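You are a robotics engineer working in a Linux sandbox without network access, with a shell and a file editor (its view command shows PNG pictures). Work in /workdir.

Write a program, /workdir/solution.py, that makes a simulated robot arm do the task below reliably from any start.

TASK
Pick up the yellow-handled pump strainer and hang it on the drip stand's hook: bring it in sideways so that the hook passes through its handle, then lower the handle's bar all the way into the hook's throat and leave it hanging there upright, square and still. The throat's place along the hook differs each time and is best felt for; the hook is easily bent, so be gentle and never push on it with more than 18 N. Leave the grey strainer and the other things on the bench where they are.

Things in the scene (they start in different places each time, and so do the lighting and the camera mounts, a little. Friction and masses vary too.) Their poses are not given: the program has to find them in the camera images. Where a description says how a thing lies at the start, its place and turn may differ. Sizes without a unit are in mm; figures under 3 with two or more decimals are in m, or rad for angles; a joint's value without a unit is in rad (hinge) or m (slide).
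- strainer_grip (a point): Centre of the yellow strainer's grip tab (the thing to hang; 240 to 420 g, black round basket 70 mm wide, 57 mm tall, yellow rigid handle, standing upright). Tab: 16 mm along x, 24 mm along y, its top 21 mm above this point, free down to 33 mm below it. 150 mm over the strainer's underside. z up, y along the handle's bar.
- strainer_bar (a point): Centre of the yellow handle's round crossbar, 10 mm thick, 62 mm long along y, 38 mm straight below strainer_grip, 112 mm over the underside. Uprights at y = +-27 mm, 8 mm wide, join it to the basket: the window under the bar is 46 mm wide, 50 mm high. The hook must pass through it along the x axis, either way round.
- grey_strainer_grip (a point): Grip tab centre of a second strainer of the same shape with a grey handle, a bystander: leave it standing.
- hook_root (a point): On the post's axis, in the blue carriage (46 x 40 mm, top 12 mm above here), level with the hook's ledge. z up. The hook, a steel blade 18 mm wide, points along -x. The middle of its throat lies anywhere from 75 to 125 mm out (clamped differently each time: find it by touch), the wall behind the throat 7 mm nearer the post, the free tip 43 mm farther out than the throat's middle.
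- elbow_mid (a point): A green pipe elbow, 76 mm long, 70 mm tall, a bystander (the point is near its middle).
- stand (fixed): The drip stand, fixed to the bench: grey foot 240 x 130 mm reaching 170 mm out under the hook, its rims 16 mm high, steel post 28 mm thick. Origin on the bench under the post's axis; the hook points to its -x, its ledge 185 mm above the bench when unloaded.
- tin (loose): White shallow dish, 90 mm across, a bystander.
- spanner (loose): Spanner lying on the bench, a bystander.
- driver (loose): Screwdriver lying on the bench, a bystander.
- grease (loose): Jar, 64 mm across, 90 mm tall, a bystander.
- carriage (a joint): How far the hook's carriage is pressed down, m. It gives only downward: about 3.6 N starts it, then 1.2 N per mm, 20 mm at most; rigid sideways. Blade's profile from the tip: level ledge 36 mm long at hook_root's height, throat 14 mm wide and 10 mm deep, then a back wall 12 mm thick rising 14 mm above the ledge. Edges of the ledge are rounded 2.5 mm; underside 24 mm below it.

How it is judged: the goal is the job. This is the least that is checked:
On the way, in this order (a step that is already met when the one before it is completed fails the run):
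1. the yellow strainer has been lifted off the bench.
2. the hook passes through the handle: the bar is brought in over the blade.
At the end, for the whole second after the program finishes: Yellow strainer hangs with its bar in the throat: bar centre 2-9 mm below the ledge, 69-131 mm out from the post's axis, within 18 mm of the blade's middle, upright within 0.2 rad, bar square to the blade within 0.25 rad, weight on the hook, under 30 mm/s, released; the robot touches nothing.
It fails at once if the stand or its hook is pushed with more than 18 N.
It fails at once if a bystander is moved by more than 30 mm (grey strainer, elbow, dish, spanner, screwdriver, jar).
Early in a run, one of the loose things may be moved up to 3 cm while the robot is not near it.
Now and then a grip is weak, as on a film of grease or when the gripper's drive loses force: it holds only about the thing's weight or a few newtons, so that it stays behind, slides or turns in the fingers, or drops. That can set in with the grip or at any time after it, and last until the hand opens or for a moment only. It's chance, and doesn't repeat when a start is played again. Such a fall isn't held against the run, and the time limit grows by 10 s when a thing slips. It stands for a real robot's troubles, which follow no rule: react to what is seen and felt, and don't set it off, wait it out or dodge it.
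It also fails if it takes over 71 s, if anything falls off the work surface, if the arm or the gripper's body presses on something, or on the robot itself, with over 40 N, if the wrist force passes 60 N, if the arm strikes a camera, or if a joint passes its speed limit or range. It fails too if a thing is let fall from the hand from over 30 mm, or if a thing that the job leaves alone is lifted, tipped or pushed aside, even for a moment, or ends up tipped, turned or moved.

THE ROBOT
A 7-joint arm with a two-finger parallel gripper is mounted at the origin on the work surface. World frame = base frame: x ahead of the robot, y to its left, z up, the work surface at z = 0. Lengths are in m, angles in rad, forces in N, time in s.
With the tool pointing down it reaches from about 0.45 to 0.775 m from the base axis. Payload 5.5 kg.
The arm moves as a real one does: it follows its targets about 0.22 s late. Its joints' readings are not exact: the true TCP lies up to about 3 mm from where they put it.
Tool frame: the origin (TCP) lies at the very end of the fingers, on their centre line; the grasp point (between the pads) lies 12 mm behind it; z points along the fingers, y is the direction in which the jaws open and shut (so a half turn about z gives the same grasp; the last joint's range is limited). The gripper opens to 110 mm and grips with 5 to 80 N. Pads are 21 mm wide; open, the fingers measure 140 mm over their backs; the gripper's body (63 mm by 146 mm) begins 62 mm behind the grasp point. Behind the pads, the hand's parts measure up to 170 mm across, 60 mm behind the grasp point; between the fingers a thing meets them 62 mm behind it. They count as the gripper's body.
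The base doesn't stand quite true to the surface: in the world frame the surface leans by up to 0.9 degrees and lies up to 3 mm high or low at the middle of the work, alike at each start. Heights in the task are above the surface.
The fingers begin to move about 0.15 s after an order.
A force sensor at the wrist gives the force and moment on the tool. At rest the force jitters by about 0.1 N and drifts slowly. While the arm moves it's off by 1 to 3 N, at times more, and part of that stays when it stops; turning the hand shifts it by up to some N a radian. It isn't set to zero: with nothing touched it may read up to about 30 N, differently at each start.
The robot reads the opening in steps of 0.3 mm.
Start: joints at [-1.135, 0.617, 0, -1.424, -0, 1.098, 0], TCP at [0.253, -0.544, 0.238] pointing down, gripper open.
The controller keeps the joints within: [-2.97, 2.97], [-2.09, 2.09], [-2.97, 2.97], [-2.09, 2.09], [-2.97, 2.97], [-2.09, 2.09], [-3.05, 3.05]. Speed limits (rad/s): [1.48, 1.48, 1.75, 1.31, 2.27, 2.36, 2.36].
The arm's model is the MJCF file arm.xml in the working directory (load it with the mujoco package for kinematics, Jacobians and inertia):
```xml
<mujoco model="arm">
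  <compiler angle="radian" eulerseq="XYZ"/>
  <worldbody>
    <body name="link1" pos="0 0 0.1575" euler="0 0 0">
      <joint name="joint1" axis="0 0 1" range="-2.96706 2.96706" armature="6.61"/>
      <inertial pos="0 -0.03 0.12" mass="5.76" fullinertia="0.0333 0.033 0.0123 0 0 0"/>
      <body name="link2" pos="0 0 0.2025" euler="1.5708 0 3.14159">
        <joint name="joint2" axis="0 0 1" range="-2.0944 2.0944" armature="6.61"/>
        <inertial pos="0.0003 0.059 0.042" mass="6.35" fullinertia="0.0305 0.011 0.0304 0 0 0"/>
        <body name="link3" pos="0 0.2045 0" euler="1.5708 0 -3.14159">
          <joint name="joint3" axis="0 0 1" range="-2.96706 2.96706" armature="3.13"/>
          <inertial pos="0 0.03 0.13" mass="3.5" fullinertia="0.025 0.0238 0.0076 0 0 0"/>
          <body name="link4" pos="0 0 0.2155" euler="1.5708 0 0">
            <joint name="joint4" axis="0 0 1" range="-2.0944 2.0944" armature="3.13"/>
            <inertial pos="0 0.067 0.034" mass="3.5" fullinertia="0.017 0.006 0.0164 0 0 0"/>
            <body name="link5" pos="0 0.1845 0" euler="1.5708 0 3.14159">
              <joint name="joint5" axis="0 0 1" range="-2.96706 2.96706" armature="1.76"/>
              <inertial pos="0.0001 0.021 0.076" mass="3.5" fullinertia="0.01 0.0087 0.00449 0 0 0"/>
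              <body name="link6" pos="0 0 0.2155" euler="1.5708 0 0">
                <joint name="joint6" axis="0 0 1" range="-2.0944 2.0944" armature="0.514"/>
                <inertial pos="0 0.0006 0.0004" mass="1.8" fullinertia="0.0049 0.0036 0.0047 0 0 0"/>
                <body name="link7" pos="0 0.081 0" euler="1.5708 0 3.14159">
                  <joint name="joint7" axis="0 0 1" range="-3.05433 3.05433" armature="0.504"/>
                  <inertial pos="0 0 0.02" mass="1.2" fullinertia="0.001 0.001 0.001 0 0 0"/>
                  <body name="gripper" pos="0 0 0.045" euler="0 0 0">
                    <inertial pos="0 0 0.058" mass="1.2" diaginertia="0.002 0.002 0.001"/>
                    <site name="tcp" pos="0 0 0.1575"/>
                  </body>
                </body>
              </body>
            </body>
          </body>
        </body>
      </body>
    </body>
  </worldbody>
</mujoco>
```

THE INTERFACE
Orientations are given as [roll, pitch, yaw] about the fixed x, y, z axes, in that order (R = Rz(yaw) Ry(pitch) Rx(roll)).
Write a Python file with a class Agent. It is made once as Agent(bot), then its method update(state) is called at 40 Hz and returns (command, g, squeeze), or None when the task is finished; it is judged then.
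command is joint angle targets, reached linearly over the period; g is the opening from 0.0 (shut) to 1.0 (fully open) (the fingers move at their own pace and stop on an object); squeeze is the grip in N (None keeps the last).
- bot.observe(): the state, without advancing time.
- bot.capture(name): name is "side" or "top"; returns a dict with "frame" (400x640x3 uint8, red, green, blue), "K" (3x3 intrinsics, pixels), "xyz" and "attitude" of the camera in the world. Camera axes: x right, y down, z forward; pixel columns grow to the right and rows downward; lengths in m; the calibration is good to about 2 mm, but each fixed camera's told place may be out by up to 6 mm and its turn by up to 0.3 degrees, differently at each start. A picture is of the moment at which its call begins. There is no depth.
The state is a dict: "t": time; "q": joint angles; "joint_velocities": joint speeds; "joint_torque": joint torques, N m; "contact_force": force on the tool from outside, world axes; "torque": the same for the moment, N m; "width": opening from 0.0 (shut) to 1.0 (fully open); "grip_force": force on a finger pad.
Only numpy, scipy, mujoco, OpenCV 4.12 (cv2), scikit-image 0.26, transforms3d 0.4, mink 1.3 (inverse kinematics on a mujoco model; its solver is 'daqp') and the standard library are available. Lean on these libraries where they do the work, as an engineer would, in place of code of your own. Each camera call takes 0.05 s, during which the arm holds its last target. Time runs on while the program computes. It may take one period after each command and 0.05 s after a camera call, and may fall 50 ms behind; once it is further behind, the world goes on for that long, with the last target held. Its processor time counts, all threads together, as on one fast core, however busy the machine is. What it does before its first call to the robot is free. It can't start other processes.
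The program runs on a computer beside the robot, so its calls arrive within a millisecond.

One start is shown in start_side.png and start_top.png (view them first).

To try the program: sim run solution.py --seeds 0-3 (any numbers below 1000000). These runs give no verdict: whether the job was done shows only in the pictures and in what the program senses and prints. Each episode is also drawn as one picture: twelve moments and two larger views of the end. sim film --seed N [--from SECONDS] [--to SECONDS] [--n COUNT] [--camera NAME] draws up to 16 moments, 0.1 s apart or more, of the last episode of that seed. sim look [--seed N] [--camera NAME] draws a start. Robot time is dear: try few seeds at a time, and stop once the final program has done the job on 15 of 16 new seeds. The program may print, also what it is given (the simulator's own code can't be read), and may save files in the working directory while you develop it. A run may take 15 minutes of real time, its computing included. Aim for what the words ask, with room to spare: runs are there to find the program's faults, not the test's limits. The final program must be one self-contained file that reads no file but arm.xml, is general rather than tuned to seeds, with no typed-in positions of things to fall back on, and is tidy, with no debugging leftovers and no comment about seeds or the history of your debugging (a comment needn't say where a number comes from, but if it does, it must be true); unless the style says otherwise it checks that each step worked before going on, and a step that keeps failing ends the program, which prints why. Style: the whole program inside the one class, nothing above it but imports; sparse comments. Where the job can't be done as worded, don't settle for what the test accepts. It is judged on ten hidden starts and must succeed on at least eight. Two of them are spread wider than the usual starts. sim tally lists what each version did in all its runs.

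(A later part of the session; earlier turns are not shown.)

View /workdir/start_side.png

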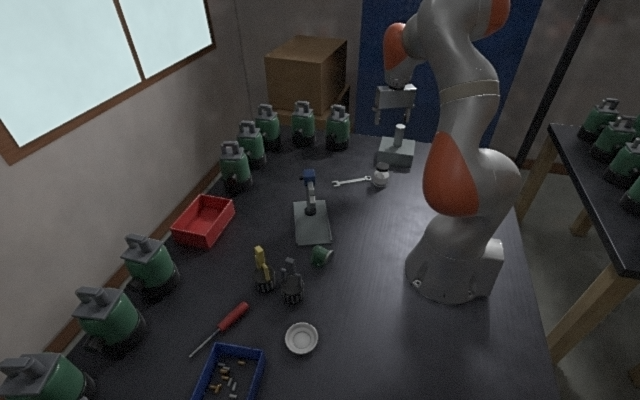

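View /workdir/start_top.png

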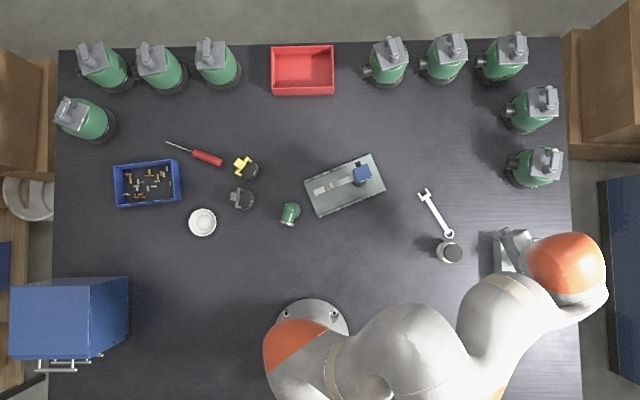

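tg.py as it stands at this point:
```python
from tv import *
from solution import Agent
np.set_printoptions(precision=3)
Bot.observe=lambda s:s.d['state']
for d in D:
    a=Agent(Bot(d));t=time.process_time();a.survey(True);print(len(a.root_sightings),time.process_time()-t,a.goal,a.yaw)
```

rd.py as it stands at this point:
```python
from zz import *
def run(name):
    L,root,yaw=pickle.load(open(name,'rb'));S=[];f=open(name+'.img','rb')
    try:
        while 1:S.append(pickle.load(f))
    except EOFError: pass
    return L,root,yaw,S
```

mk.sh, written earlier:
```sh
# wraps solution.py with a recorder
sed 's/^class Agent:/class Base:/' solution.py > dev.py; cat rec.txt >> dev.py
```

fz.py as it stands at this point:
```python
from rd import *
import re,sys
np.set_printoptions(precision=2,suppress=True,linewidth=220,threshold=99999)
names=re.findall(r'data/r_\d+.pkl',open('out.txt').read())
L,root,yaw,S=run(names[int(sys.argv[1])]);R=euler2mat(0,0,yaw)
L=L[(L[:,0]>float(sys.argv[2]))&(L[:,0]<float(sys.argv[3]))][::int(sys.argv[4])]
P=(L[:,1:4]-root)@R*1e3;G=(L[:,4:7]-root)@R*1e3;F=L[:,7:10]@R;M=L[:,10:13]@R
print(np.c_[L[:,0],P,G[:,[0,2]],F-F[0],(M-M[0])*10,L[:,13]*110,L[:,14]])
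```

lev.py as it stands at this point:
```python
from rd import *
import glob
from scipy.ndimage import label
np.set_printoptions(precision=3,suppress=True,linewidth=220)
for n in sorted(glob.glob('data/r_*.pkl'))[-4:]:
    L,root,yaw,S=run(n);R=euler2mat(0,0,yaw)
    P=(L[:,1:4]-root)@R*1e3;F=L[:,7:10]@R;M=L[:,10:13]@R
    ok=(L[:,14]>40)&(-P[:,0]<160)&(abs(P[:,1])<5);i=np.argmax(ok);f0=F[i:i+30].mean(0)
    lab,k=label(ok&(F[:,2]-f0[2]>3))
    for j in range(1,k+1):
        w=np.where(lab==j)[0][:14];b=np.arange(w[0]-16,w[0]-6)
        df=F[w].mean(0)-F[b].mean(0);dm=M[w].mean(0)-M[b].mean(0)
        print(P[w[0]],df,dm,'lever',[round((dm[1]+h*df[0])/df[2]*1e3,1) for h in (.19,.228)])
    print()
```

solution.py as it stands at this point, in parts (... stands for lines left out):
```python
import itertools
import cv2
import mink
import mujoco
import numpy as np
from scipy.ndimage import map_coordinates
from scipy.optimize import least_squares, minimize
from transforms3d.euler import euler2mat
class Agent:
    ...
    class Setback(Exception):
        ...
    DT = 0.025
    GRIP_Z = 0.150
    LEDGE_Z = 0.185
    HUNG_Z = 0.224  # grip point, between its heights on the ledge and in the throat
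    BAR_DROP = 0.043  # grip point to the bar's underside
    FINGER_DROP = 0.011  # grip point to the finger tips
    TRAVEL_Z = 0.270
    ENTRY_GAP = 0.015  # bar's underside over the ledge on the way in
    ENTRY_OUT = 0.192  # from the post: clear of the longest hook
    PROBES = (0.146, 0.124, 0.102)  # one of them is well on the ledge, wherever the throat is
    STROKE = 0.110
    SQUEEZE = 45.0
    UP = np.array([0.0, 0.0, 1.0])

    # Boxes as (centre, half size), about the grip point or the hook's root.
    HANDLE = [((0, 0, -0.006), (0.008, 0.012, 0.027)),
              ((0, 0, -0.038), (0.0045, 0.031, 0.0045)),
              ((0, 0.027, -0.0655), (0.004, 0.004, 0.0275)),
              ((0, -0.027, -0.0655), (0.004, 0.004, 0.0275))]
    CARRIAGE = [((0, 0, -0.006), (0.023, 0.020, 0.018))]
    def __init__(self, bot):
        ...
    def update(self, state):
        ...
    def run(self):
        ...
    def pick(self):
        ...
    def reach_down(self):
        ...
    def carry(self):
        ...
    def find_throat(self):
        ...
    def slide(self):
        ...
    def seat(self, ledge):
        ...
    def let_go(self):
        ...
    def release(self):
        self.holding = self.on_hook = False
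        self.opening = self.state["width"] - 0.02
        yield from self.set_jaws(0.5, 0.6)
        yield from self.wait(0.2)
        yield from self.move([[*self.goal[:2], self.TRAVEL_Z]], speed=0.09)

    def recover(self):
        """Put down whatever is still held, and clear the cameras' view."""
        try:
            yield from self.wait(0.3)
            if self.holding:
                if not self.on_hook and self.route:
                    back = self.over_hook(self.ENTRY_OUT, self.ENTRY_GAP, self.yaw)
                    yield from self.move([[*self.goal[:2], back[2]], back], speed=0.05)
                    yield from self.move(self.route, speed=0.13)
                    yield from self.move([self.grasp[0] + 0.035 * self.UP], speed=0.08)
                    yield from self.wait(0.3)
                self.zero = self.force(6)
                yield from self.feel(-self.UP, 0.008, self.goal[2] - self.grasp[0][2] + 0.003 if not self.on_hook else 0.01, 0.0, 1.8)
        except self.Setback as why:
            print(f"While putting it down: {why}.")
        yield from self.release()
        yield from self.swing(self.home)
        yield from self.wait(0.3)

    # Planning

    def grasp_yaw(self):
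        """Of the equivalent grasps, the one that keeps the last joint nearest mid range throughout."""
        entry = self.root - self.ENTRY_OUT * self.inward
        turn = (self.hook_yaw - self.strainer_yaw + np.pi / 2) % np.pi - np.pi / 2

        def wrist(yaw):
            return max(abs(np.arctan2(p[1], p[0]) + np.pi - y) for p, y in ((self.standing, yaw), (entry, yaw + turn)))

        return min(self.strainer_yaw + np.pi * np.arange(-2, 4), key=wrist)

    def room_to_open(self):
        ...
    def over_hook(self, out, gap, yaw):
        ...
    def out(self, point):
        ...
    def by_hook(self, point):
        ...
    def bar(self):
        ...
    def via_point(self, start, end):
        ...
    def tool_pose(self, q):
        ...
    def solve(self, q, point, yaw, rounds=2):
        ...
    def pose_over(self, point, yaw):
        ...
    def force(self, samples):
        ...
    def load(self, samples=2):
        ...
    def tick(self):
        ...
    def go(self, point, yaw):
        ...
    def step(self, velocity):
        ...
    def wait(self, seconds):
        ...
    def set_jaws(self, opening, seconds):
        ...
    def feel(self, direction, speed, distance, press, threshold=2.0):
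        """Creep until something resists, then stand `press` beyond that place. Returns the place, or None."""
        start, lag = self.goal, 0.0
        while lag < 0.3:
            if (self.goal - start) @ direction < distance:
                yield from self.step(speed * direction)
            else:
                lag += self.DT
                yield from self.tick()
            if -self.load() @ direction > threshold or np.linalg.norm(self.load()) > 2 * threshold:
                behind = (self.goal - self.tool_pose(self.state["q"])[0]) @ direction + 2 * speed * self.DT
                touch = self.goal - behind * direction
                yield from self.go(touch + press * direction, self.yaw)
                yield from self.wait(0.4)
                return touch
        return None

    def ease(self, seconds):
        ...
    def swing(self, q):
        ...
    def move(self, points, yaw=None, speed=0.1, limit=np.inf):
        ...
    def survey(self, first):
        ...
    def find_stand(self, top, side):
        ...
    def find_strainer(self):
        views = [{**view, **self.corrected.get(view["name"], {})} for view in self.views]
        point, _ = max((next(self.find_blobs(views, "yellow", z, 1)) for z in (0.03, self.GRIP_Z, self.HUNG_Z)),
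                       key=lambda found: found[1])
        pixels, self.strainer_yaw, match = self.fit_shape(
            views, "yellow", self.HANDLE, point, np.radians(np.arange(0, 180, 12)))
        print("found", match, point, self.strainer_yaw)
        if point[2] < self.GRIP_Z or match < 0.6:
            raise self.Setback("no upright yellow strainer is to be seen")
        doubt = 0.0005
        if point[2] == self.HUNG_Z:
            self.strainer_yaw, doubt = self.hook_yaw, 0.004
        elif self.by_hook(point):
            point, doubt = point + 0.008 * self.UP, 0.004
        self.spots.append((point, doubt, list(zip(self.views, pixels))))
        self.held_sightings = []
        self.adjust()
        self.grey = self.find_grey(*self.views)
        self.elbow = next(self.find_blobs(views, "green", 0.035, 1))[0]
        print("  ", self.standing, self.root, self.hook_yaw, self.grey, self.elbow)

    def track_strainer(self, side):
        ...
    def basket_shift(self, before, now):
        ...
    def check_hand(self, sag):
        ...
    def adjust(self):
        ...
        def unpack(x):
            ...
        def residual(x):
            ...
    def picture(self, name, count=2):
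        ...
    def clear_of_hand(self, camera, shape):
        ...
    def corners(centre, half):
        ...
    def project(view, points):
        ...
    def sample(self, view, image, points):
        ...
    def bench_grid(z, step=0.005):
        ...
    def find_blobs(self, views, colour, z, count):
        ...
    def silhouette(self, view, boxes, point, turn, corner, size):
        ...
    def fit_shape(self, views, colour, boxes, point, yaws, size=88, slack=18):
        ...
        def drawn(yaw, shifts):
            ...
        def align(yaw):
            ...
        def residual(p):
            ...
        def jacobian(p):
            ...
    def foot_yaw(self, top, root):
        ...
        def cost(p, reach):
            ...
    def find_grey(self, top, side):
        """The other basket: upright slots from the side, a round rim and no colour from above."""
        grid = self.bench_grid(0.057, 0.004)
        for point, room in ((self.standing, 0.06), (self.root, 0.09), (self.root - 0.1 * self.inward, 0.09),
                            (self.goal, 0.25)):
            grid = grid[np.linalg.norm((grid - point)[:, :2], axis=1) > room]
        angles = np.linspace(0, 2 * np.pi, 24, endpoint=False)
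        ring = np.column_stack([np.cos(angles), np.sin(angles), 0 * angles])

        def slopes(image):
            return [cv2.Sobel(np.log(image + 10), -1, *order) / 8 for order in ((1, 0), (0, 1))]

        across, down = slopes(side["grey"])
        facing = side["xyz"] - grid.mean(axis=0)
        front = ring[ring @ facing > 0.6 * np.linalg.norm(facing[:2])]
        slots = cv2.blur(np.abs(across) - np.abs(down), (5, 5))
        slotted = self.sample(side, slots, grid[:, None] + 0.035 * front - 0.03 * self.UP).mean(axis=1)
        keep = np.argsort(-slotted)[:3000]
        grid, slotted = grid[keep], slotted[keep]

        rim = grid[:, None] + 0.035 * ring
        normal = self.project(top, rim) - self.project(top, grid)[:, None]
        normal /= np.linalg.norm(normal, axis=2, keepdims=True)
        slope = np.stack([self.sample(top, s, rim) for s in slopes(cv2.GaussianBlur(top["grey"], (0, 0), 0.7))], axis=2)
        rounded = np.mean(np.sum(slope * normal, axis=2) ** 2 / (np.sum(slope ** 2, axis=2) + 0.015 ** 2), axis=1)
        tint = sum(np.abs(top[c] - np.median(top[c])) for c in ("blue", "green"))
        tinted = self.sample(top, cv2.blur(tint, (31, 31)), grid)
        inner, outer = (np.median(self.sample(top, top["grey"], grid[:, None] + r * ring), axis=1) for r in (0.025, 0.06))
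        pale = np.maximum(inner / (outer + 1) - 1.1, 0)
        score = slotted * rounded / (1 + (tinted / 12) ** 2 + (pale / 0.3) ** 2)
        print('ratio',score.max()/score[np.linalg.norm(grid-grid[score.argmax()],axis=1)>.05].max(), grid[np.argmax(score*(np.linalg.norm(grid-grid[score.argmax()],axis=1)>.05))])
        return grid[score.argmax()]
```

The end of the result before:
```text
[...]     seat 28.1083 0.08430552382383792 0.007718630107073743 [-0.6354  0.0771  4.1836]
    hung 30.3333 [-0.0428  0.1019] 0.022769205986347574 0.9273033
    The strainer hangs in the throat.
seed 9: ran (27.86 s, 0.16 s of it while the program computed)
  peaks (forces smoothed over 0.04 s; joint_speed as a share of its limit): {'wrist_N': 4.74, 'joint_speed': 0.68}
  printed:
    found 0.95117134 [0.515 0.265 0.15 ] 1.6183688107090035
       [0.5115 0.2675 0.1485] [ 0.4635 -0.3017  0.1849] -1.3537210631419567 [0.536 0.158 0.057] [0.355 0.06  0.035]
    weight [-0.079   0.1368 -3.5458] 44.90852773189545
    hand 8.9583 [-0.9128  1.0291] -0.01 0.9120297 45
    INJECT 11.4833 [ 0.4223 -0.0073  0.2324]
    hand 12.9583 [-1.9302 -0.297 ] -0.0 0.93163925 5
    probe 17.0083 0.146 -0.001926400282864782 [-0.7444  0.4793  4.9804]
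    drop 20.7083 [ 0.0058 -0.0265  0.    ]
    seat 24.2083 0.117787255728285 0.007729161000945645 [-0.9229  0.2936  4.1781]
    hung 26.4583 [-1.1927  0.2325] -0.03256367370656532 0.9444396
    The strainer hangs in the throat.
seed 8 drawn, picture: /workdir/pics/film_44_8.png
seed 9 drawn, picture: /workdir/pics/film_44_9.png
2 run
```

```bash
cd /workdir; python - <<'E'
s=open('solution.py').read()
s=s.replace('''        self.grey = self.find_grey(*self.views)
        self.elbow = next(self.find_blobs(views, "green", 0.035, 1))[0]
''','''        self.elbow = next(self.find_blobs(views, "green", 0.035, 1))[0]
        self.grey = self.find_grey(*[{**view, **self.corrected[view["name"]]} for view in self.views])
''')
s=s.replace("                            (self.goal, 0.25)):","                            (self.elbow, 0.06), (self.goal, 0.25)):")
s=s.replace("        score = slotted * rounded / (","""        edges = cv2.blur(np.minimum(np.hypot(*slopes(top["grey"])), 0.1), (9, 9))
        tab = self.sample(top, edges, grid + 0.09 * self.UP)
        score = slotted * rounded ** 2 * tab / (""")
open('solution.py','w').write(s)
E
OMP_NUM_THREADS=1 python tg.py | grep -v "^[12] \|found" | paste - - | cut -c1-220
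. ./inj.sh; inj "s.route and s.out(s.goal)<.30" 0.4 0.235 45 8,9,13
```

```text
ratio 7.486858843941649 [0.476 0.522 0.057]	   [0.539 0.06  0.151] [ 0.53  -0.3    0.185] -1.2134773560602057 [0.46  0.218 0.057] [0.355 0.06  0.035]
ratio 6.3665771982663495 [ 0.496 -0.37   0.057]	   [0.633 0.298 0.149] [ 0.453 -0.221  0.185] -1.9675575532416854 [0.464 0.278 0.057] [0.33  0.025 0.035]
ratio 13.518967321698133 [0.476 0.474 0.057]	   [0.574 0.136 0.15 ] [ 0.596 -0.146  0.185] -1.9214610950654145 [0.452 0.166 0.057] [0.37  0.035 0.035]
ratio 8.413088164606512 [0.476 0.51  0.057]	   [0.494 0.192 0.15 ] [ 0.398 -0.244  0.185] -1.509232401875043 [0.388 0.242 0.057] [0.405 0.055 0.035]
ratio 5.7510898844252765 [0.48  0.474 0.057]	   [0.517 0.27  0.149] [ 0.6   -0.347  0.185] -1.749848883069225 [0.632 0.238 0.057] [0.405 0.035 0.035]
ratio 6.8030996295598145 [0.484 0.518 0.057]	   [0.584 0.266 0.149] [ 0.422 -0.344  0.185] -1.9049834127234817 [0.492 0.226 0.057] [ 0.41  -0.005  0.035]
ratio 6.315981004581533 [0.452 0.514 0.057]	   [0.641 0.195 0.15 ] [ 0.482 -0.338  0.185] -1.8004059284114384 [0.448 0.254 0.057] [0.375 0.005 0.035]
ratio 11.764810194634888 [0.48  0.478 0.057]	   [0.459 0.234 0.149] [ 0.514 -0.176  0.185] -1.6746464220890176 [0.628 0.174 0.057] [0.395 0.075 0.035]
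ratio 3.0954156757979248 [0.476 0.47  0.057]	   [0.441 0.205 0.15 ] [ 0.541 -0.283  0.185] -1.3456240449866688 [0.616 0.158 0.057] [0.365 0.05  0.035]
ratio 2.789430077451892 [0.464 0.522 0.057]	   [0.511 0.267 0.149] [ 0.464 -0.302  0.185] -1.3540635246670862 [0.552 0.162 0.057] [0.355 0.06  0.035]
ratio 6.226501043879386 [0.472 0.51  0.057]	   [0.363 0.323 0.15 ] [ 0.41  -0.263  0.185] -1.9500906299119876 [0.592 0.222 0.057] [0.34  0.05  0.035]
ratio 1.9369988055664809 [0.468 0.518 0.057]	   [0.539 0.282 0.149] [ 0.609 -0.363  0.185] -1.860719772468982 [0.444 0.15  0.057] [0.375 0.055 0.035]
ratio 9.38636901225141 [0.476 0.518 0.057]	   [0.543 0.158 0.15 ] [ 0.533 -0.23   0.185] -1.838554679954417 [0.444 0.166 0.057] [0.345 0.05  0.035]
ratio 6.203320488147306 [0.476 0.514 0.057]	   [0.548 0.272 0.15 ] [ 0.572 -0.211  0.185] -1.767944011499485 [0.436 0.274 0.057] [0.395 0.04  0.035]
ratio 7.132575697937873 [0.476 0.478 0.057]	   [0.543 0.123 0.151] [ 0.658 -0.204  0.185] -1.2867575107192792 [0.568 0.238 0.057] [ 0.355 -0.005  0.035]
ratio 3.1966999800452798 [0.472 0.518 0.057]	   [0.469 0.094 0.15 ] [ 0.484 -0.181  0.185] -1.9421050100392925 [0.58  0.254 0.057] [ 0.375 -0.02   0.035]
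seed 8: ran (22.82 s, 0.42 s of it while the program computed)
  peaks (forces smoothed over 0.04 s; joint_speed as a share of its limit): {'wrist_N': 3.61, 'joint_speed': 0.68}
  printed:
    found 0.92933506 [0.44  0.205 0.15 ] 1.200156515765071
       [0.4404 0.2048 0.1502] [ 0.5406 -0.2825  0.185 ] -1.3461877487622882 [0.616 0.158 0.057] [0.365 0.05  0.035]
    weight [-0.0869  0.2949 -2.0016] 44.929869174957275
    hand 8.9 [0.1866 0.4691] -0.04 0.95309746 45
    INJECT 10.375 [0.4838 0.0107 0.2323]
    Attempt 1 failed at 11.0 s: the strainer slipped out of the jaws.
    found 0.63035136 [0.33  0.005 0.03 ] 1.5973251882360988
    Attempt 2 failed at 14.7 s: no upright yellow strainer is to be seen.
    found 0.6252058 [0.33  0.005 0.03 ] 1.6025040299661377
    Attempt 3 failed at 17.0 s: no upright yellow strainer is to be seen.
    found 0.62464887 [0.33  0.005 0.03 ] 1.5989147944611755
    Attempt 4 failed at 19.3 s: no upright yellow strainer is to be seen.
    Giving up.
seed 9: ran (23.21 s, 0.31 s of it while the program computed)
  peaks (forces smoothed over 0.04 s; joint_speed as a share of its limit): {'wrist_N': 4.77, 'joint_speed': 0.68}
  printed:
    found 0.95117134 [0.515 0.265 0.15 ] 1.6183688107090035
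       [0.5115 0.2675 0.1485] [ 0.4635 -0.3017  0.1849] -1.3537210631419567 [0.552 0.162 0.057] [0.355 0.06  0.035]
    weight [ 0.0494  0.0353 -3.5585] 44.904881715774536
    hand 8.8833 [-0.9293  1.0624] -0.01 0.91344875 45
    INJECT 11.2833 [ 0.427  -0.0037  0.2324]
    Attempt 1 failed at 11.9 s: the strainer slipped out of the jaws.
    found 0.7246398 [0.525 0.49  0.03 ] 0.04590527465150363
    Attempt 2 failed at 15.1 s: no upright yellow strainer is to be seen.
    found 0.7209111 [0.525 0.49  0.03 ] 0.06047242640427556
    Attempt 3 failed at 17.4 s: no upright yellow strainer is to be seen.
    found 0.7258359 [0.525 0.49  0.03 ] 0.04020513326802431
    Attempt 4 failed at 19.6 s: no upright yellow strainer is to be seen.
    Giving up.
seed 13: ran (22.53 s, 0.23 s of it while the program computed)
  peaks (forces smoothed over 0.04 s; joint_speed as a share of its limit): {'wrist_N': 4.39, 'joint_speed': 0.68}
  printed:
    found 0.90784675 [0.55 0.27 0.15] 2.4066597310811337
       [0.5483 0.2721 0.1499] [ 0.5721 -0.2114  0.1852] -1.7684587982648665 [0.436 0.274 0.057] [0.395 0.04  0.035]
    weight [ 0.0941  0.028  -3.3936] 44.80512080385324
    hand 9.2083 [-0.1985  1.9847] -0.03 0.92089224 45
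    INJECT 10.4583 [0.5809 0.087  0.2333]
    Attempt 1 failed at 11.1 s: the strainer slipped out of the jaws.
    found 0.6301133 [ 0.44 -0.02  0.03] 2.5045817459812523
    Attempt 2 failed at 14.6 s: no upright yellow strainer is to be seen.
    found 0.63257545 [ 0.44 -0.02  0.03] 2.5027547153385217
    Attempt 3 failed at 16.8 s: no upright yellow strainer is to be seen.
    found 0.63268137 [ 0.44 -0.02  0.03] 2.4995330008192314
    Attempt 4 failed at 19.0 s: no upright yellow strainer is to be seen.
    Giving up.
seed 8 drawn, picture: /workdir/pics/film_47_8.png
seed 9 drawn, picture: /workdir/pics/film_47_9.png
seed 13 drawn, picture: /workdir/pics/film_47_13.png
3 run
```

```bash
cd /workdir; python - <<'E'
from rd import *
import re
A=[];B=[]
for n in re.findall(r'data/r_\d+.pkl',open('out.txt').read()):
  L,root,yaw,S=run(n)
  A.append(crop(S[-3][2]['frame'],proj(S[-3][2],[.42,0,0])[0],75,4));B.append(crop(S[-1][2]['frame'],proj(S[-1][2],[.42,0,0])[0],75,4))
sheet(A+B,3,'t.png')
E
sim film --seed 13 --from 10.4 --to 12 --n 16 --camera side
```

View /workdir/t.png

```text
picture: /workdir/pics/part_3_13.png
```

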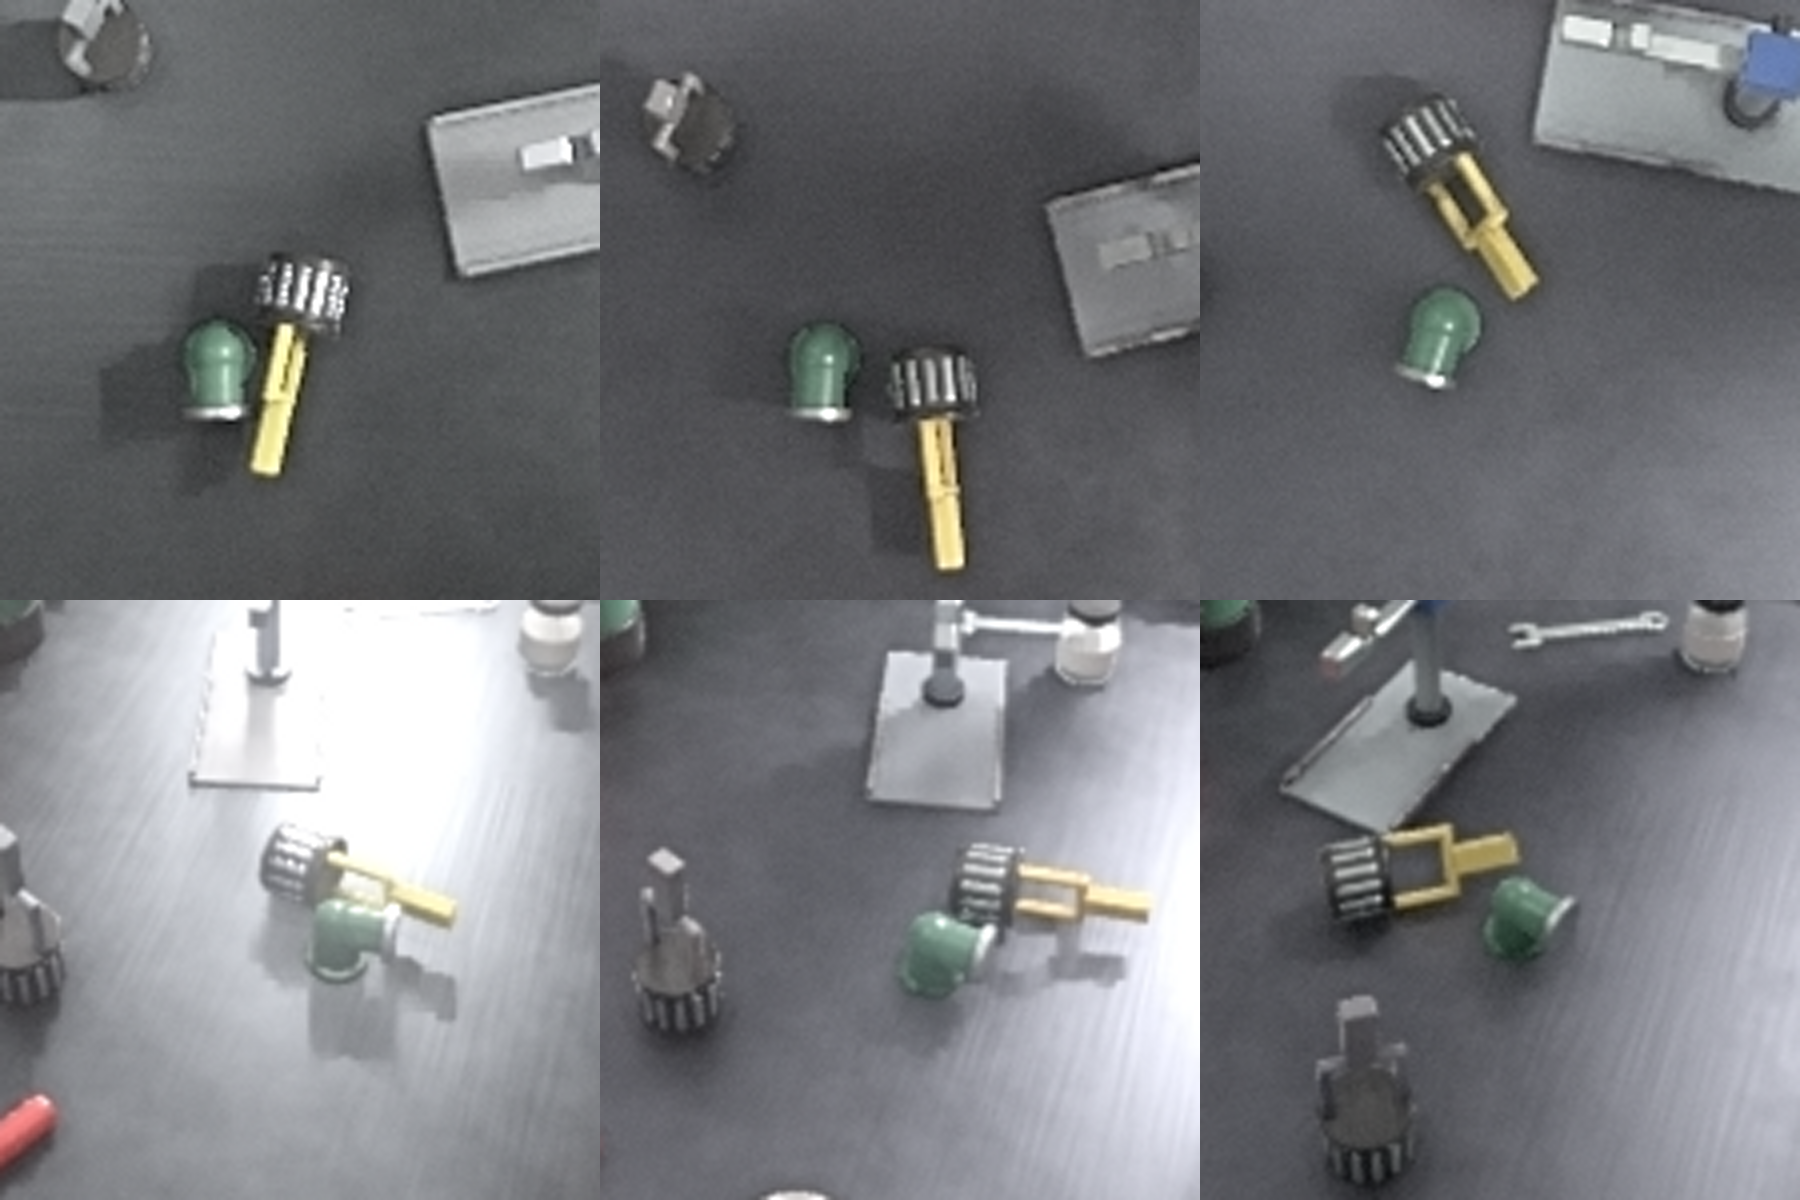

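```bash
cd /workdir; python - <<'E'
from rd import *
import glob
for n in sorted(glob.glob('data/r_*.pkl')):
    L,root,yaw=pickle.load(open(n,'rb'));h=np.convolve(L[:,15]==0,np.ones(12),'full')[:len(L)]==12
    if h.any(): print(int(L[h,14].min()),'%.1f'%(L[h,13].min()*110),end=' | ')
E
python - <<'E'
s=open('solution.py').read()
s=s.replace("(0.03, self.GRIP_Z, self.HUNG_Z)","(self.GRIP_Z, self.HUNG_Z)").replace("if point[2] < self.GRIP_Z or match < 0.6:","if match < 0.75:")
open('solution.py','w').write(s)
E
. ./inj.sh; inj "True" 1.0 0.235 45 14; inj "s.on_hook" 1.0 0.235 45 15;  inj "s.route and s.out(s.goal)<.147 and s.goal[2]<.222" 0.5 0.235 45 8; inj "s.route and s.out(s.goal)<.25" 0.08 0.235 45 13
```

```text
0 0.6 | 44 23.7 | 44 23.7 | 44 23.7 | 44 23.7 | 44 23.9 | 44 23.7 | 44 23.9 | 44 23.7 | 44 23.7 | 44 23.7 | 44 23.9 | 44 23.7 | 44 23.7 | 37 23.7 | 44 23.7 | 44 23.7 | 44 24.2 | 44 23.7 | 44 23.9 | 4 23.7 | 4 23.7 | 0 0.6 | 0 0.6 | 0 0.6 | seed 14: ran (37.93 s, 0.28 s of it while the program computed)
  peaks (forces smoothed over 0.04 s; joint_speed as a share of its limit): {'wrist_N': 14.92, 'joint_speed': 0.68}
  printed:
    found 0.9326781 [0.545 0.125 0.15 ] 1.8103429920352565
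       [0.5431 0.1233 0.1505] [ 0.6581 -0.2043  0.1854] -1.2865781983373563 [0.568 0.238 0.057] [ 0.355 -0.005  0.035]
    INJECT 6.675 [0.5635 0.1176 0.1396]
    weight [-0.2626  0.1154  0.305 ] 0.07312613306567073
    Attempt 1 failed at 7.4 s: the strainer stayed behind.
    found 0.93365026 [0.565 0.115 0.15 ] 1.7251250526428872
       [0.5644 0.118  0.1505] [ 0.6581 -0.2044  0.1854] -1.2865781983373563 [0.568 0.238 0.057] [ 0.355 -0.005  0.035]
    weight [ 0.1401 -0.174  -3.7275] 44.58843469619751
    hand 20.6333 [-0.5133  0.6593] -0.02 0.94543475 45
    hand 22.1333 [-0.4141 -0.0014] -0.01 0.9400098 45
    probe 25.9333 0.146 0.000758348553649757 [-0.998   0.5146  4.6532]
    drop 31.1083 [ 0.0109 -0.0373  0.    ]
    seat 34.3083 0.10650730071146527 0.007495641568811662 [-0.8865 -0.4328  4.4319]
    hung 36.5333 [-0.344   0.0193] -0.05594320479315762 0.9535553
    The strainer hangs in the throat.
seed 14 drawn, picture: /workdir/pics/film_48_14.png
1 run
seed 15: ran (30.56 s, 0.26 s of it while the program computed)
  peaks (forces smoothed over 0.04 s; joint_speed as a share of its limit): {'wrist_N': 4.66, 'joint_speed': 0.68}
  printed:
    found 0.94984007 [0.47 0.09 0.15] -0.0074418351339467
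       [0.4688 0.0943 0.1497] [ 0.4836 -0.1815  0.1849] -1.9421054435962517 [0.584 0.262 0.057] [ 0.37  -0.02   0.035]
    weight [ 0.3093 -0.2042 -3.9365] 44.48445975780487
    hand 12.2833 [-1.2479  2.2477] 0.07 0.940051 44
    hand 13.7333 [-0.3572  0.4397] 0.06 0.9108508 44
    probe 17.6833 0.146 -0.00045760068962685807 [-0.757  -0.1965  4.6703]
    INJECT 17.6833 [ 0.5366 -0.0541  0.2151]
    drop 22.5833 [-0.0133 -0.0341  0.    ]
    seat 26.9083 0.10696474273678051 0.008819973790274133 [-0.7949 -0.2558  4.1538]
    hung 29.1583 [-0.6083 -0.8806] -0.06379624148545804 0.9205177
    The strainer hangs in the throat.
seed 15 drawn, picture: /workdir/pics/film_49_15.png
1 run
seed 8: ran (27.17 s, 0.49 s of it while the program computed)
  peaks (forces smoothed over 0.04 s; joint_speed as a share of its limit): {'wrist_N': 3.61, 'joint_speed': 0.68}
  printed:
    found 0.92933506 [0.44  0.205 0.15 ] 1.200156515765071
       [0.4404 0.2048 0.1502] [ 0.5406 -0.2825  0.185 ] -1.3461877487622882 [0.616 0.158 0.057] [0.365 0.05  0.035]
    weight [-0.1407  0.3049 -1.9849] 44.9163544178009
    hand 8.9083 [0.1989 0.4775] -0.04 0.95328724 45
    hand 11.6583 [-0.0827 -0.527 ] 0.1 0.9287601 45
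    INJECT 14.3333 [ 0.5087 -0.1407  0.222 ]
    probe 14.9583 0.146 0.005837385100955633 [-0.071  -0.0706  2.7593]
    Attempt 1 failed at 15.0 s: the strainer slipped out of the jaws.
    found 0.68443245 [0.45  0.495 0.15 ] 2.468907080744939
    Attempt 2 failed at 19.0 s: no upright yellow strainer is to be seen.
    found 0.69214875 [0.45  0.495 0.15 ] 2.370028712506431
    Attempt 3 failed at 21.3 s: no upright yellow strainer is to be seen.
    found 0.690599 [0.45  0.495 0.15 ] 2.3733565532274135
    Attempt 4 failed at 23.6 s: no upright yellow strainer is to be seen.
    Giving up.
seed 8 drawn, picture: /workdir/pics/film_50_8.png
1 run
seed 13: ran (22.57 s, 0.3 s of it while the program computed)
  peaks (forces smoothed over 0.04 s; joint_speed as a share of its limit): {'wrist_N': 4.39, 'joint_speed': 0.68}
  printed:
    found 0.90784675 [0.55 0.27 0.15] 2.4066597310811337
       [0.5483 0.2721 0.1499] [ 0.5721 -0.2114  0.1852] -1.7684587982648665 [0.436 0.274 0.057] [0.395 0.04  0.035]
    weight [ 0.0367 -0.0096 -3.3547] 44.99991953372955
    hand 9.225 [-0.3899  1.8469] 0.03 0.91527474 45
    INJECT 10.75 [0.5936 0.0361 0.2331]
    Attempt 1 failed at 11.1 s: the strainer slipped out of the jaws.
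    found 0.71654344 [0.45 0.5  0.15] 2.3870356524767784
    Attempt 2 failed at 14.6 s: no upright yellow strainer is to be seen.
    found 0.71916467 [0.45 0.5  0.15] 2.390483577957888
    Attempt 3 failed at 16.8 s: no upright yellow strainer is to be seen.
    found 0.71639204 [0.45 0.5  0.15] 2.3866191064392686
    Attempt 4 failed at 19.1 s: no upright yellow strainer is to be seen.
    Giving up.
seed 13 drawn, picture: /workdir/pics/film_51_13.png
1 run
```

View /workdir/pics/film_50_8.png

View /workdir/pics/film_51_13.png

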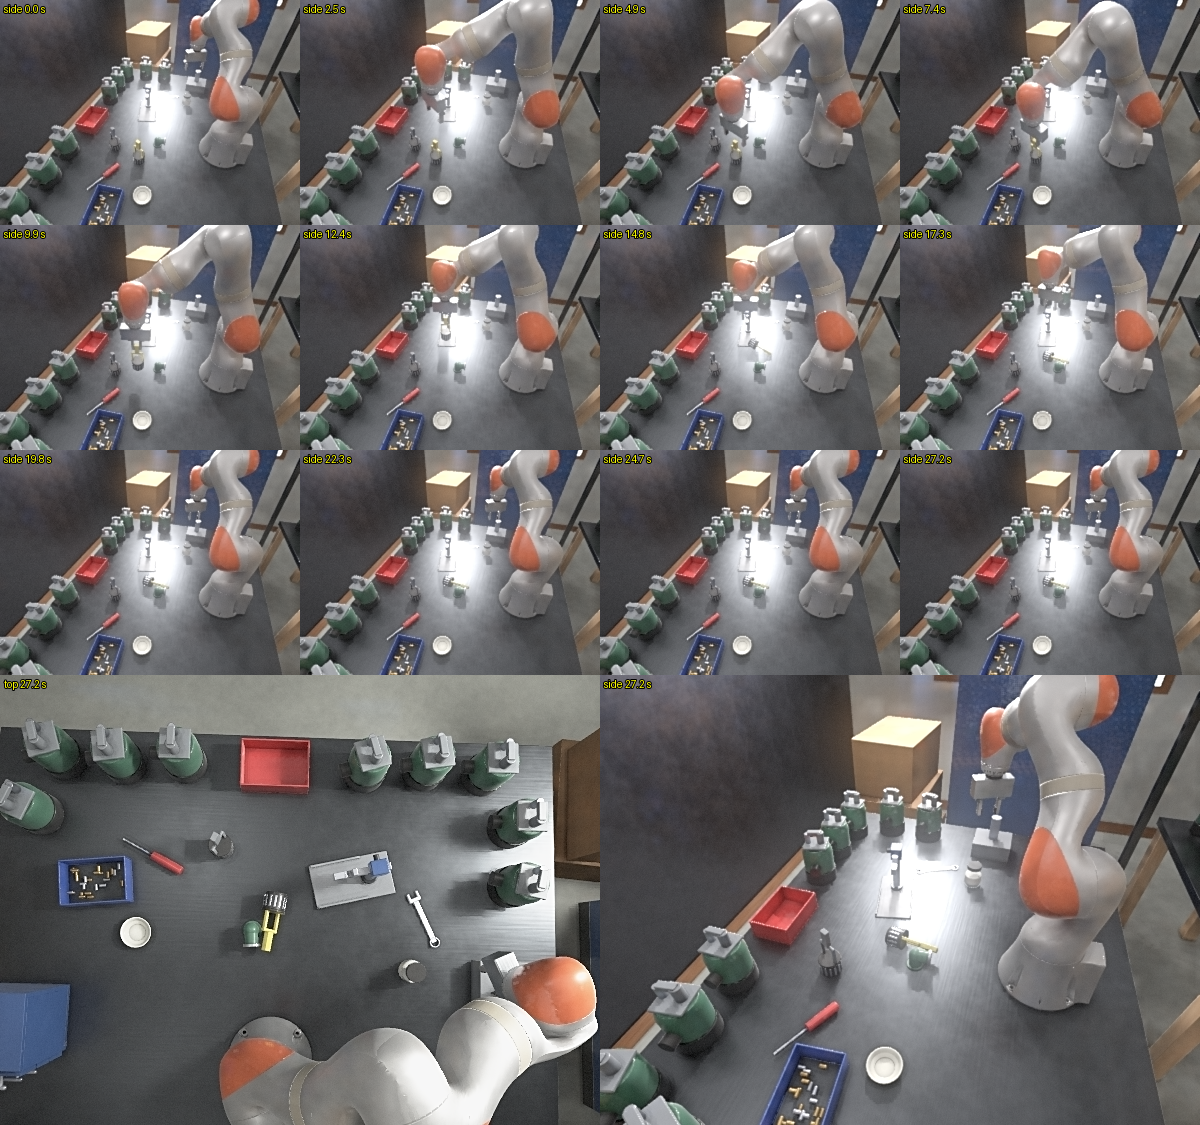

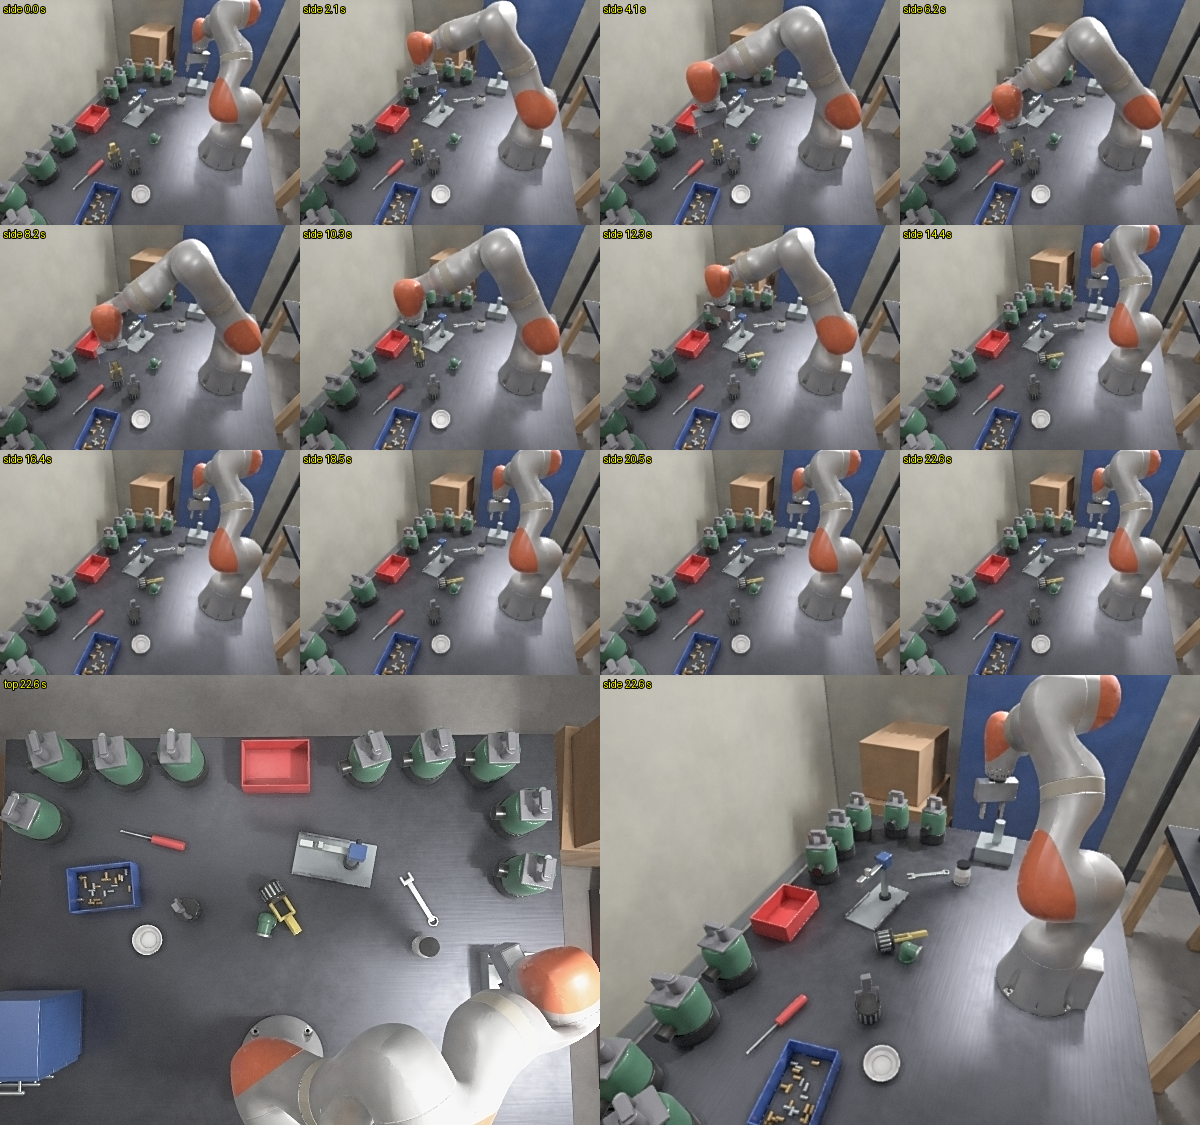

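```bash
cd /workdir; python - <<'E'
s=open('solution.py').read()
def between(a,b,new):
    global s
    i=s.index(a);j=s.index(b,i) if b else len(s);s=s[:i]+new+s[j:]
s=s.replace("match < 0.75:","match < 0.8:").replace("(0.146, 0.124, 0.102)","(0.153, 0.130, 0.107)").replace("ENTRY_OUT = 0.192","ENTRY_OUT = 0.196")
between("    def recover(self):","    # Planning",'''    def recover(self):
        """Put down whatever is still held, and clear the cameras' view."""
        try:
            yield from self.wait(0.3)
            if self.holding:
                yield from self.put_down()
        except self.Setback as why:
            print(f"While putting it down: {why}.")
        yield from self.release()
        yield from self.swing(self.home)
        yield from self.wait(0.3)

    def put_down(self):
        """Rest the strainer on the hook if it has reached it, or else where it came from."""
        if self.on_hook and (yield from self.feel(-self.UP, 0.006, 0.014, 0.0005)) is not None:
            return
        if self.route:
            entry = self.over_hook(self.ENTRY_OUT, self.ENTRY_GAP, self.yaw)
            yield from self.move([[*self.goal[:2], entry[2]], entry], speed=0.05)
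            yield from self.move(self.route, speed=0.13)
        if self.goal[2] > self.grasp[0][2] + 0.035:
            yield from self.move([self.grasp[0] + 0.030 * self.UP], self.grasp[1], speed=0.08)
        yield from self.wait(0.3)
        self.zero = self.force(6)
        yield from self.feel(-self.UP, 0.008, self.goal[2] - self.grasp[0][2] + 0.001, 0.0, 1.5)

''')
s=s.replace('''                yield from self.wait(0.4)
                return touch
''','''                yield from self.wait(0.4)
                if press <= 0 or np.linalg.norm(self.load(6)) > 0.75 * threshold:
                    return touch
''')
open('solution.py','w').write(s)
E
cat > meas.txt <<'E'

class Agent(Agent):
    def run(s):
        yield from super().run()
        felt=s.felt if hasattr(s,'felt') else None
        yield from s.swing(s.home); yield from s.wait(.4)
        s.picture('top',2); s.picture('side',2)
E
cat > fail.txt <<'E'

class Agent(Agent):
    once=True
    def NAME(s,*a):
        if s.once and (COND):
            s.once=False; PRE; raise s.Setback('injected')
        return (yield from super().NAME(*a))
E
f(){ sh mk.sh; (cat dev.py meas.txt; sed "s/NAME/$1/;s/COND/$2/;s/PRE/$3/" fail.txt) > w.py; sim run w.py --seeds $4 | tee -a all.txt | grep -v "data/\|basket\|ratio\|track\|drawn"; }; rm -f all.txt
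f seat True pass 16; f slide True pass 17; f check_hand s.route pass 18; f let_go True pass 19
```

```text
seed 16: ran (66.86 s, 0.31 s of it while the program computed)
  peaks (forces smoothed over 0.04 s; joint_speed as a share of its limit): {'wrist_N': 4.46, 'joint_speed': 0.68}
  printed:
    found 0.9583663 [0.635 0.21  0.15 ] -0.0024549173822421564
       [0.6376 0.2092 0.1503] [ 0.5555 -0.3701  0.1852] -1.7006348072866075 [0.436 0.162 0.057] [0.4   0.045 0.035]
    weight [-0.4742  0.0837 -2.7707] 44.964966773986816
    hand 9.3167 [0.8393 0.3499] 0.0 0.9278224 45
    hand 12.5667 [-0.7499 -0.2238] 0.02 0.902116 45
    probe 16.8667 0.153 False [-0.1465  0.094   0.2733]
    probe 20.6417 0.13 -0.00018668863491222432 [0.0651 2.1834 4.8034]
    probe 24.0917 0.107 0.0013168329531904888 [0.0567 0.4289 5.254 ]
    drop 26.7167 [-0.0024 -0.0183  0.    ]
    Attempt 1 failed at 26.7 s: injected.
    found 0.9226354 [ 0.575 -0.29   0.224] 1.4480018771934404
       [ 0.5714 -0.291   0.2227] [ 0.5561 -0.3706  0.1848] -1.7006348072866075 [0.44  0.162 0.057] [0.4   0.045 0.035]
    weight [ 0.03    0.183  -2.6875] 44.143969766955706
    hand 41.5833 [-0.3653  0.8919] 0.04 0.8914436 44
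    hand 42.2583 [-0.1271  0.5031] 0.03 0.89610964 44
    probe 46.5833 0.153 False [-0.2715  0.1656  0.1244]
    probe 50.8583 0.13 False [0.3279 2.9101 0.513 ]
    probe 54.3583 0.107 0.002581440243991623 [-1.0323  0.1812  5.2023]
    drop 57.6833 [-0.0031 -0.0239  0.    ]
    seat 61.4333 0.08145610519611485 0.008171499074239003 [-0.7849 -0.1367  3.9627]
    hung 63.6333 [-0.6542 -0.9847] -0.0023610493309915714 0.9349137
    The strainer hangs in the throat.
1 run
seed 17: ran (58.13 s, 0.56 s of it while the program computed)
  peaks (forces smoothed over 0.04 s; joint_speed as a share of its limit): {'wrist_N': 3.96, 'joint_speed': 0.68}
  printed:
    found 0.94383144 [0.39 0.3  0.15] 2.4020552043203933
       [0.3911 0.3014 0.1508] [ 0.49   -0.2439  0.185 ] -1.6830824205822572 [0.616 0.138 0.057] [0.375 0.015 0.035]
    weight [ 0.1653 -0.4536 -2.9433] 44.999635219573975
    hand 11.2167 [1.5158 1.2378] -0.04 0.9059385 45
    hand 14.3417 [-0.0591 -0.1609] 0.0 0.872836 45
    probe 17.9167 0.153 0.002311319741354928 [-0.8771  0.6061  4.6301]
    Attempt 1 failed at 17.9 s: injected.
    found 0.91230863 [ 0.51  -0.095  0.224] 1.4713812538847784
       [ 0.5078 -0.0915  0.2266] [ 0.4898 -0.2437  0.1857] -1.6830824205822572 [0.616 0.138 0.057] [0.375 0.01  0.035]
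    weight [-0.3224 -0.0657 -0.9588] 12.294202744960785
    Attempt 2 failed at 27.7 s: the strainer stayed behind.
    found 0.91154563 [ 0.505 -0.09   0.224] 1.4605088090385925
       [ 0.5052 -0.0911  0.2264] [ 0.4898 -0.2436  0.186 ] -1.6830824205822572 [0.616 0.138 0.057] [0.375 0.015 0.035]
    weight [ 0.0928 -0.2903 -3.0428] 44.62738752365112
    hand 39.8583 [ 0.4661 -0.1336] -0.02 0.88719976 45
    hand 40.5333 [ 0.1039 -0.0732] -0.02 0.88179994 45
    probe 44.5083 0.153 -0.0016909924620945316 [-0.1552 -0.3601  4.9002]
    drop 48.8333 [-0.0036 -0.0318  0.    ]
    seat 52.4583 0.11972252045562215 0.007884582168974336 [-0.686  -0.6118  3.9155]
    hung 54.7083 [ 0.1903 -0.7834] -0.1776213217616538 0.91761196
    The strainer hangs in the throat.
1 run
seed 18: ran (56.82 s, 0.34 s of it while the program computed)
  peaks (forces smoothed over 0.04 s; joint_speed as a share of its limit): {'wrist_N': 14.34, 'joint_speed': 0.68}
  printed:
    found 0.90709543 [0.445 0.22  0.15 ] 2.421874024416726
       [0.4426 0.2205 0.1491] [ 0.5326 -0.257   0.1849] -1.9136523834461385 [0.576 0.122 0.057] [0.37  0.075 0.035]
    weight [ 0.1717 -0.2373 -2.8598] 44.40311551094055
    hand 9.3333 [0.3813 2.4224] 0.05 0.9150288 44
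    Attempt 1 failed at 12.4 s: injected.
    found 0.91061085 [0.45  0.245 0.15 ] 2.434872428865935
       [0.4469 0.2511 0.149 ] [ 0.5325 -0.2569  0.1849] -1.9136523834461385 [0.576 0.118 0.057] [0.37  0.07  0.035]
    weight [-0.1334 -0.3741 -3.1552] 44.453959465026855
    hand 35.6667 [0.2194 2.3234] 0.04 0.91967285 44
    hand 39.0667 [0.0467 1.1304] 0.08 0.880147 44
    probe 43.0167 0.153 -0.001451508229724452 [-0.5845 -0.0513  4.7458]
    drop 47.2417 [-0.0105 -0.0295  0.    ]
    seat 50.9417 0.12027119853671257 0.007902034935624497 [-0.3984 -0.4376  4.5383]
    hung 53.1667 [-0.0627 -1.6428] -0.08664110220826937 0.92761385
    The strainer hangs in the throat.
1 run
seed 19: ran (56.13 s, 0.3 s of it while the program computed)
  peaks (forces smoothed over 0.04 s; joint_speed as a share of its limit): {'wrist_N': 3.51, 'joint_speed': 0.69}
  printed:
    found 0.9622211 [0.43  0.335 0.15 ] 1.010232958535068
       [0.4309 0.3359 0.1502] [ 0.5649 -0.201   0.1854] -1.9253509028964886 [0.568 0.278 0.057] [0.405 0.035 0.035]
    weight [ 0.1832  0.3774 -2.094 ] 44.96910810470581
    hand 11.0333 [-0.5358  1.42  ] 0.07 0.9160208 45
    hand 14.6833 [-1.1726  0.3534] 0.06 0.89749527 45
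    probe 18.3333 0.153 0.0016003614243026432 [-0.3347 -0.2695  4.3442]
    drop 22.0583 [-0.0095 -0.0256  0.    ]
    seat 25.7083 0.1243054352377292 0.007868459289396446 [-0.3186 -0.1026  3.7035]
    Attempt 1 failed at 25.7 s: injected.
    found 0.9341861 [ 0.615 -0.09   0.224] 1.1334753941293616
       [ 0.6131 -0.0878  0.2241] [ 0.5649 -0.2011  0.1854] -1.9253509028964886 [0.568 0.278 0.057] [0.405 0.035 0.035]
    weight [-0.0961 -0.2442 -2.3601] 43.925087694078684
    hand 38.625 [-0.8574  1.6723] 0.07 0.8933602 44
    hand 39.3 [-0.6202  0.8862] 0.07 0.8946479 44
    probe 42.825 0.153 0.0028131918685291857 [-0.4093  0.0162  4.8977]
    drop 46.525 [-0.0094 -0.0254  0.    ]
    seat 50.4 0.12424601224777991 0.008331872846933097 [-0.1373  0.3494  4.0213]
    hung 52.6 [-0.196  -1.0894] -0.0770248007461487 0.93265265
    The strainer hangs in the throat.
1 run
```

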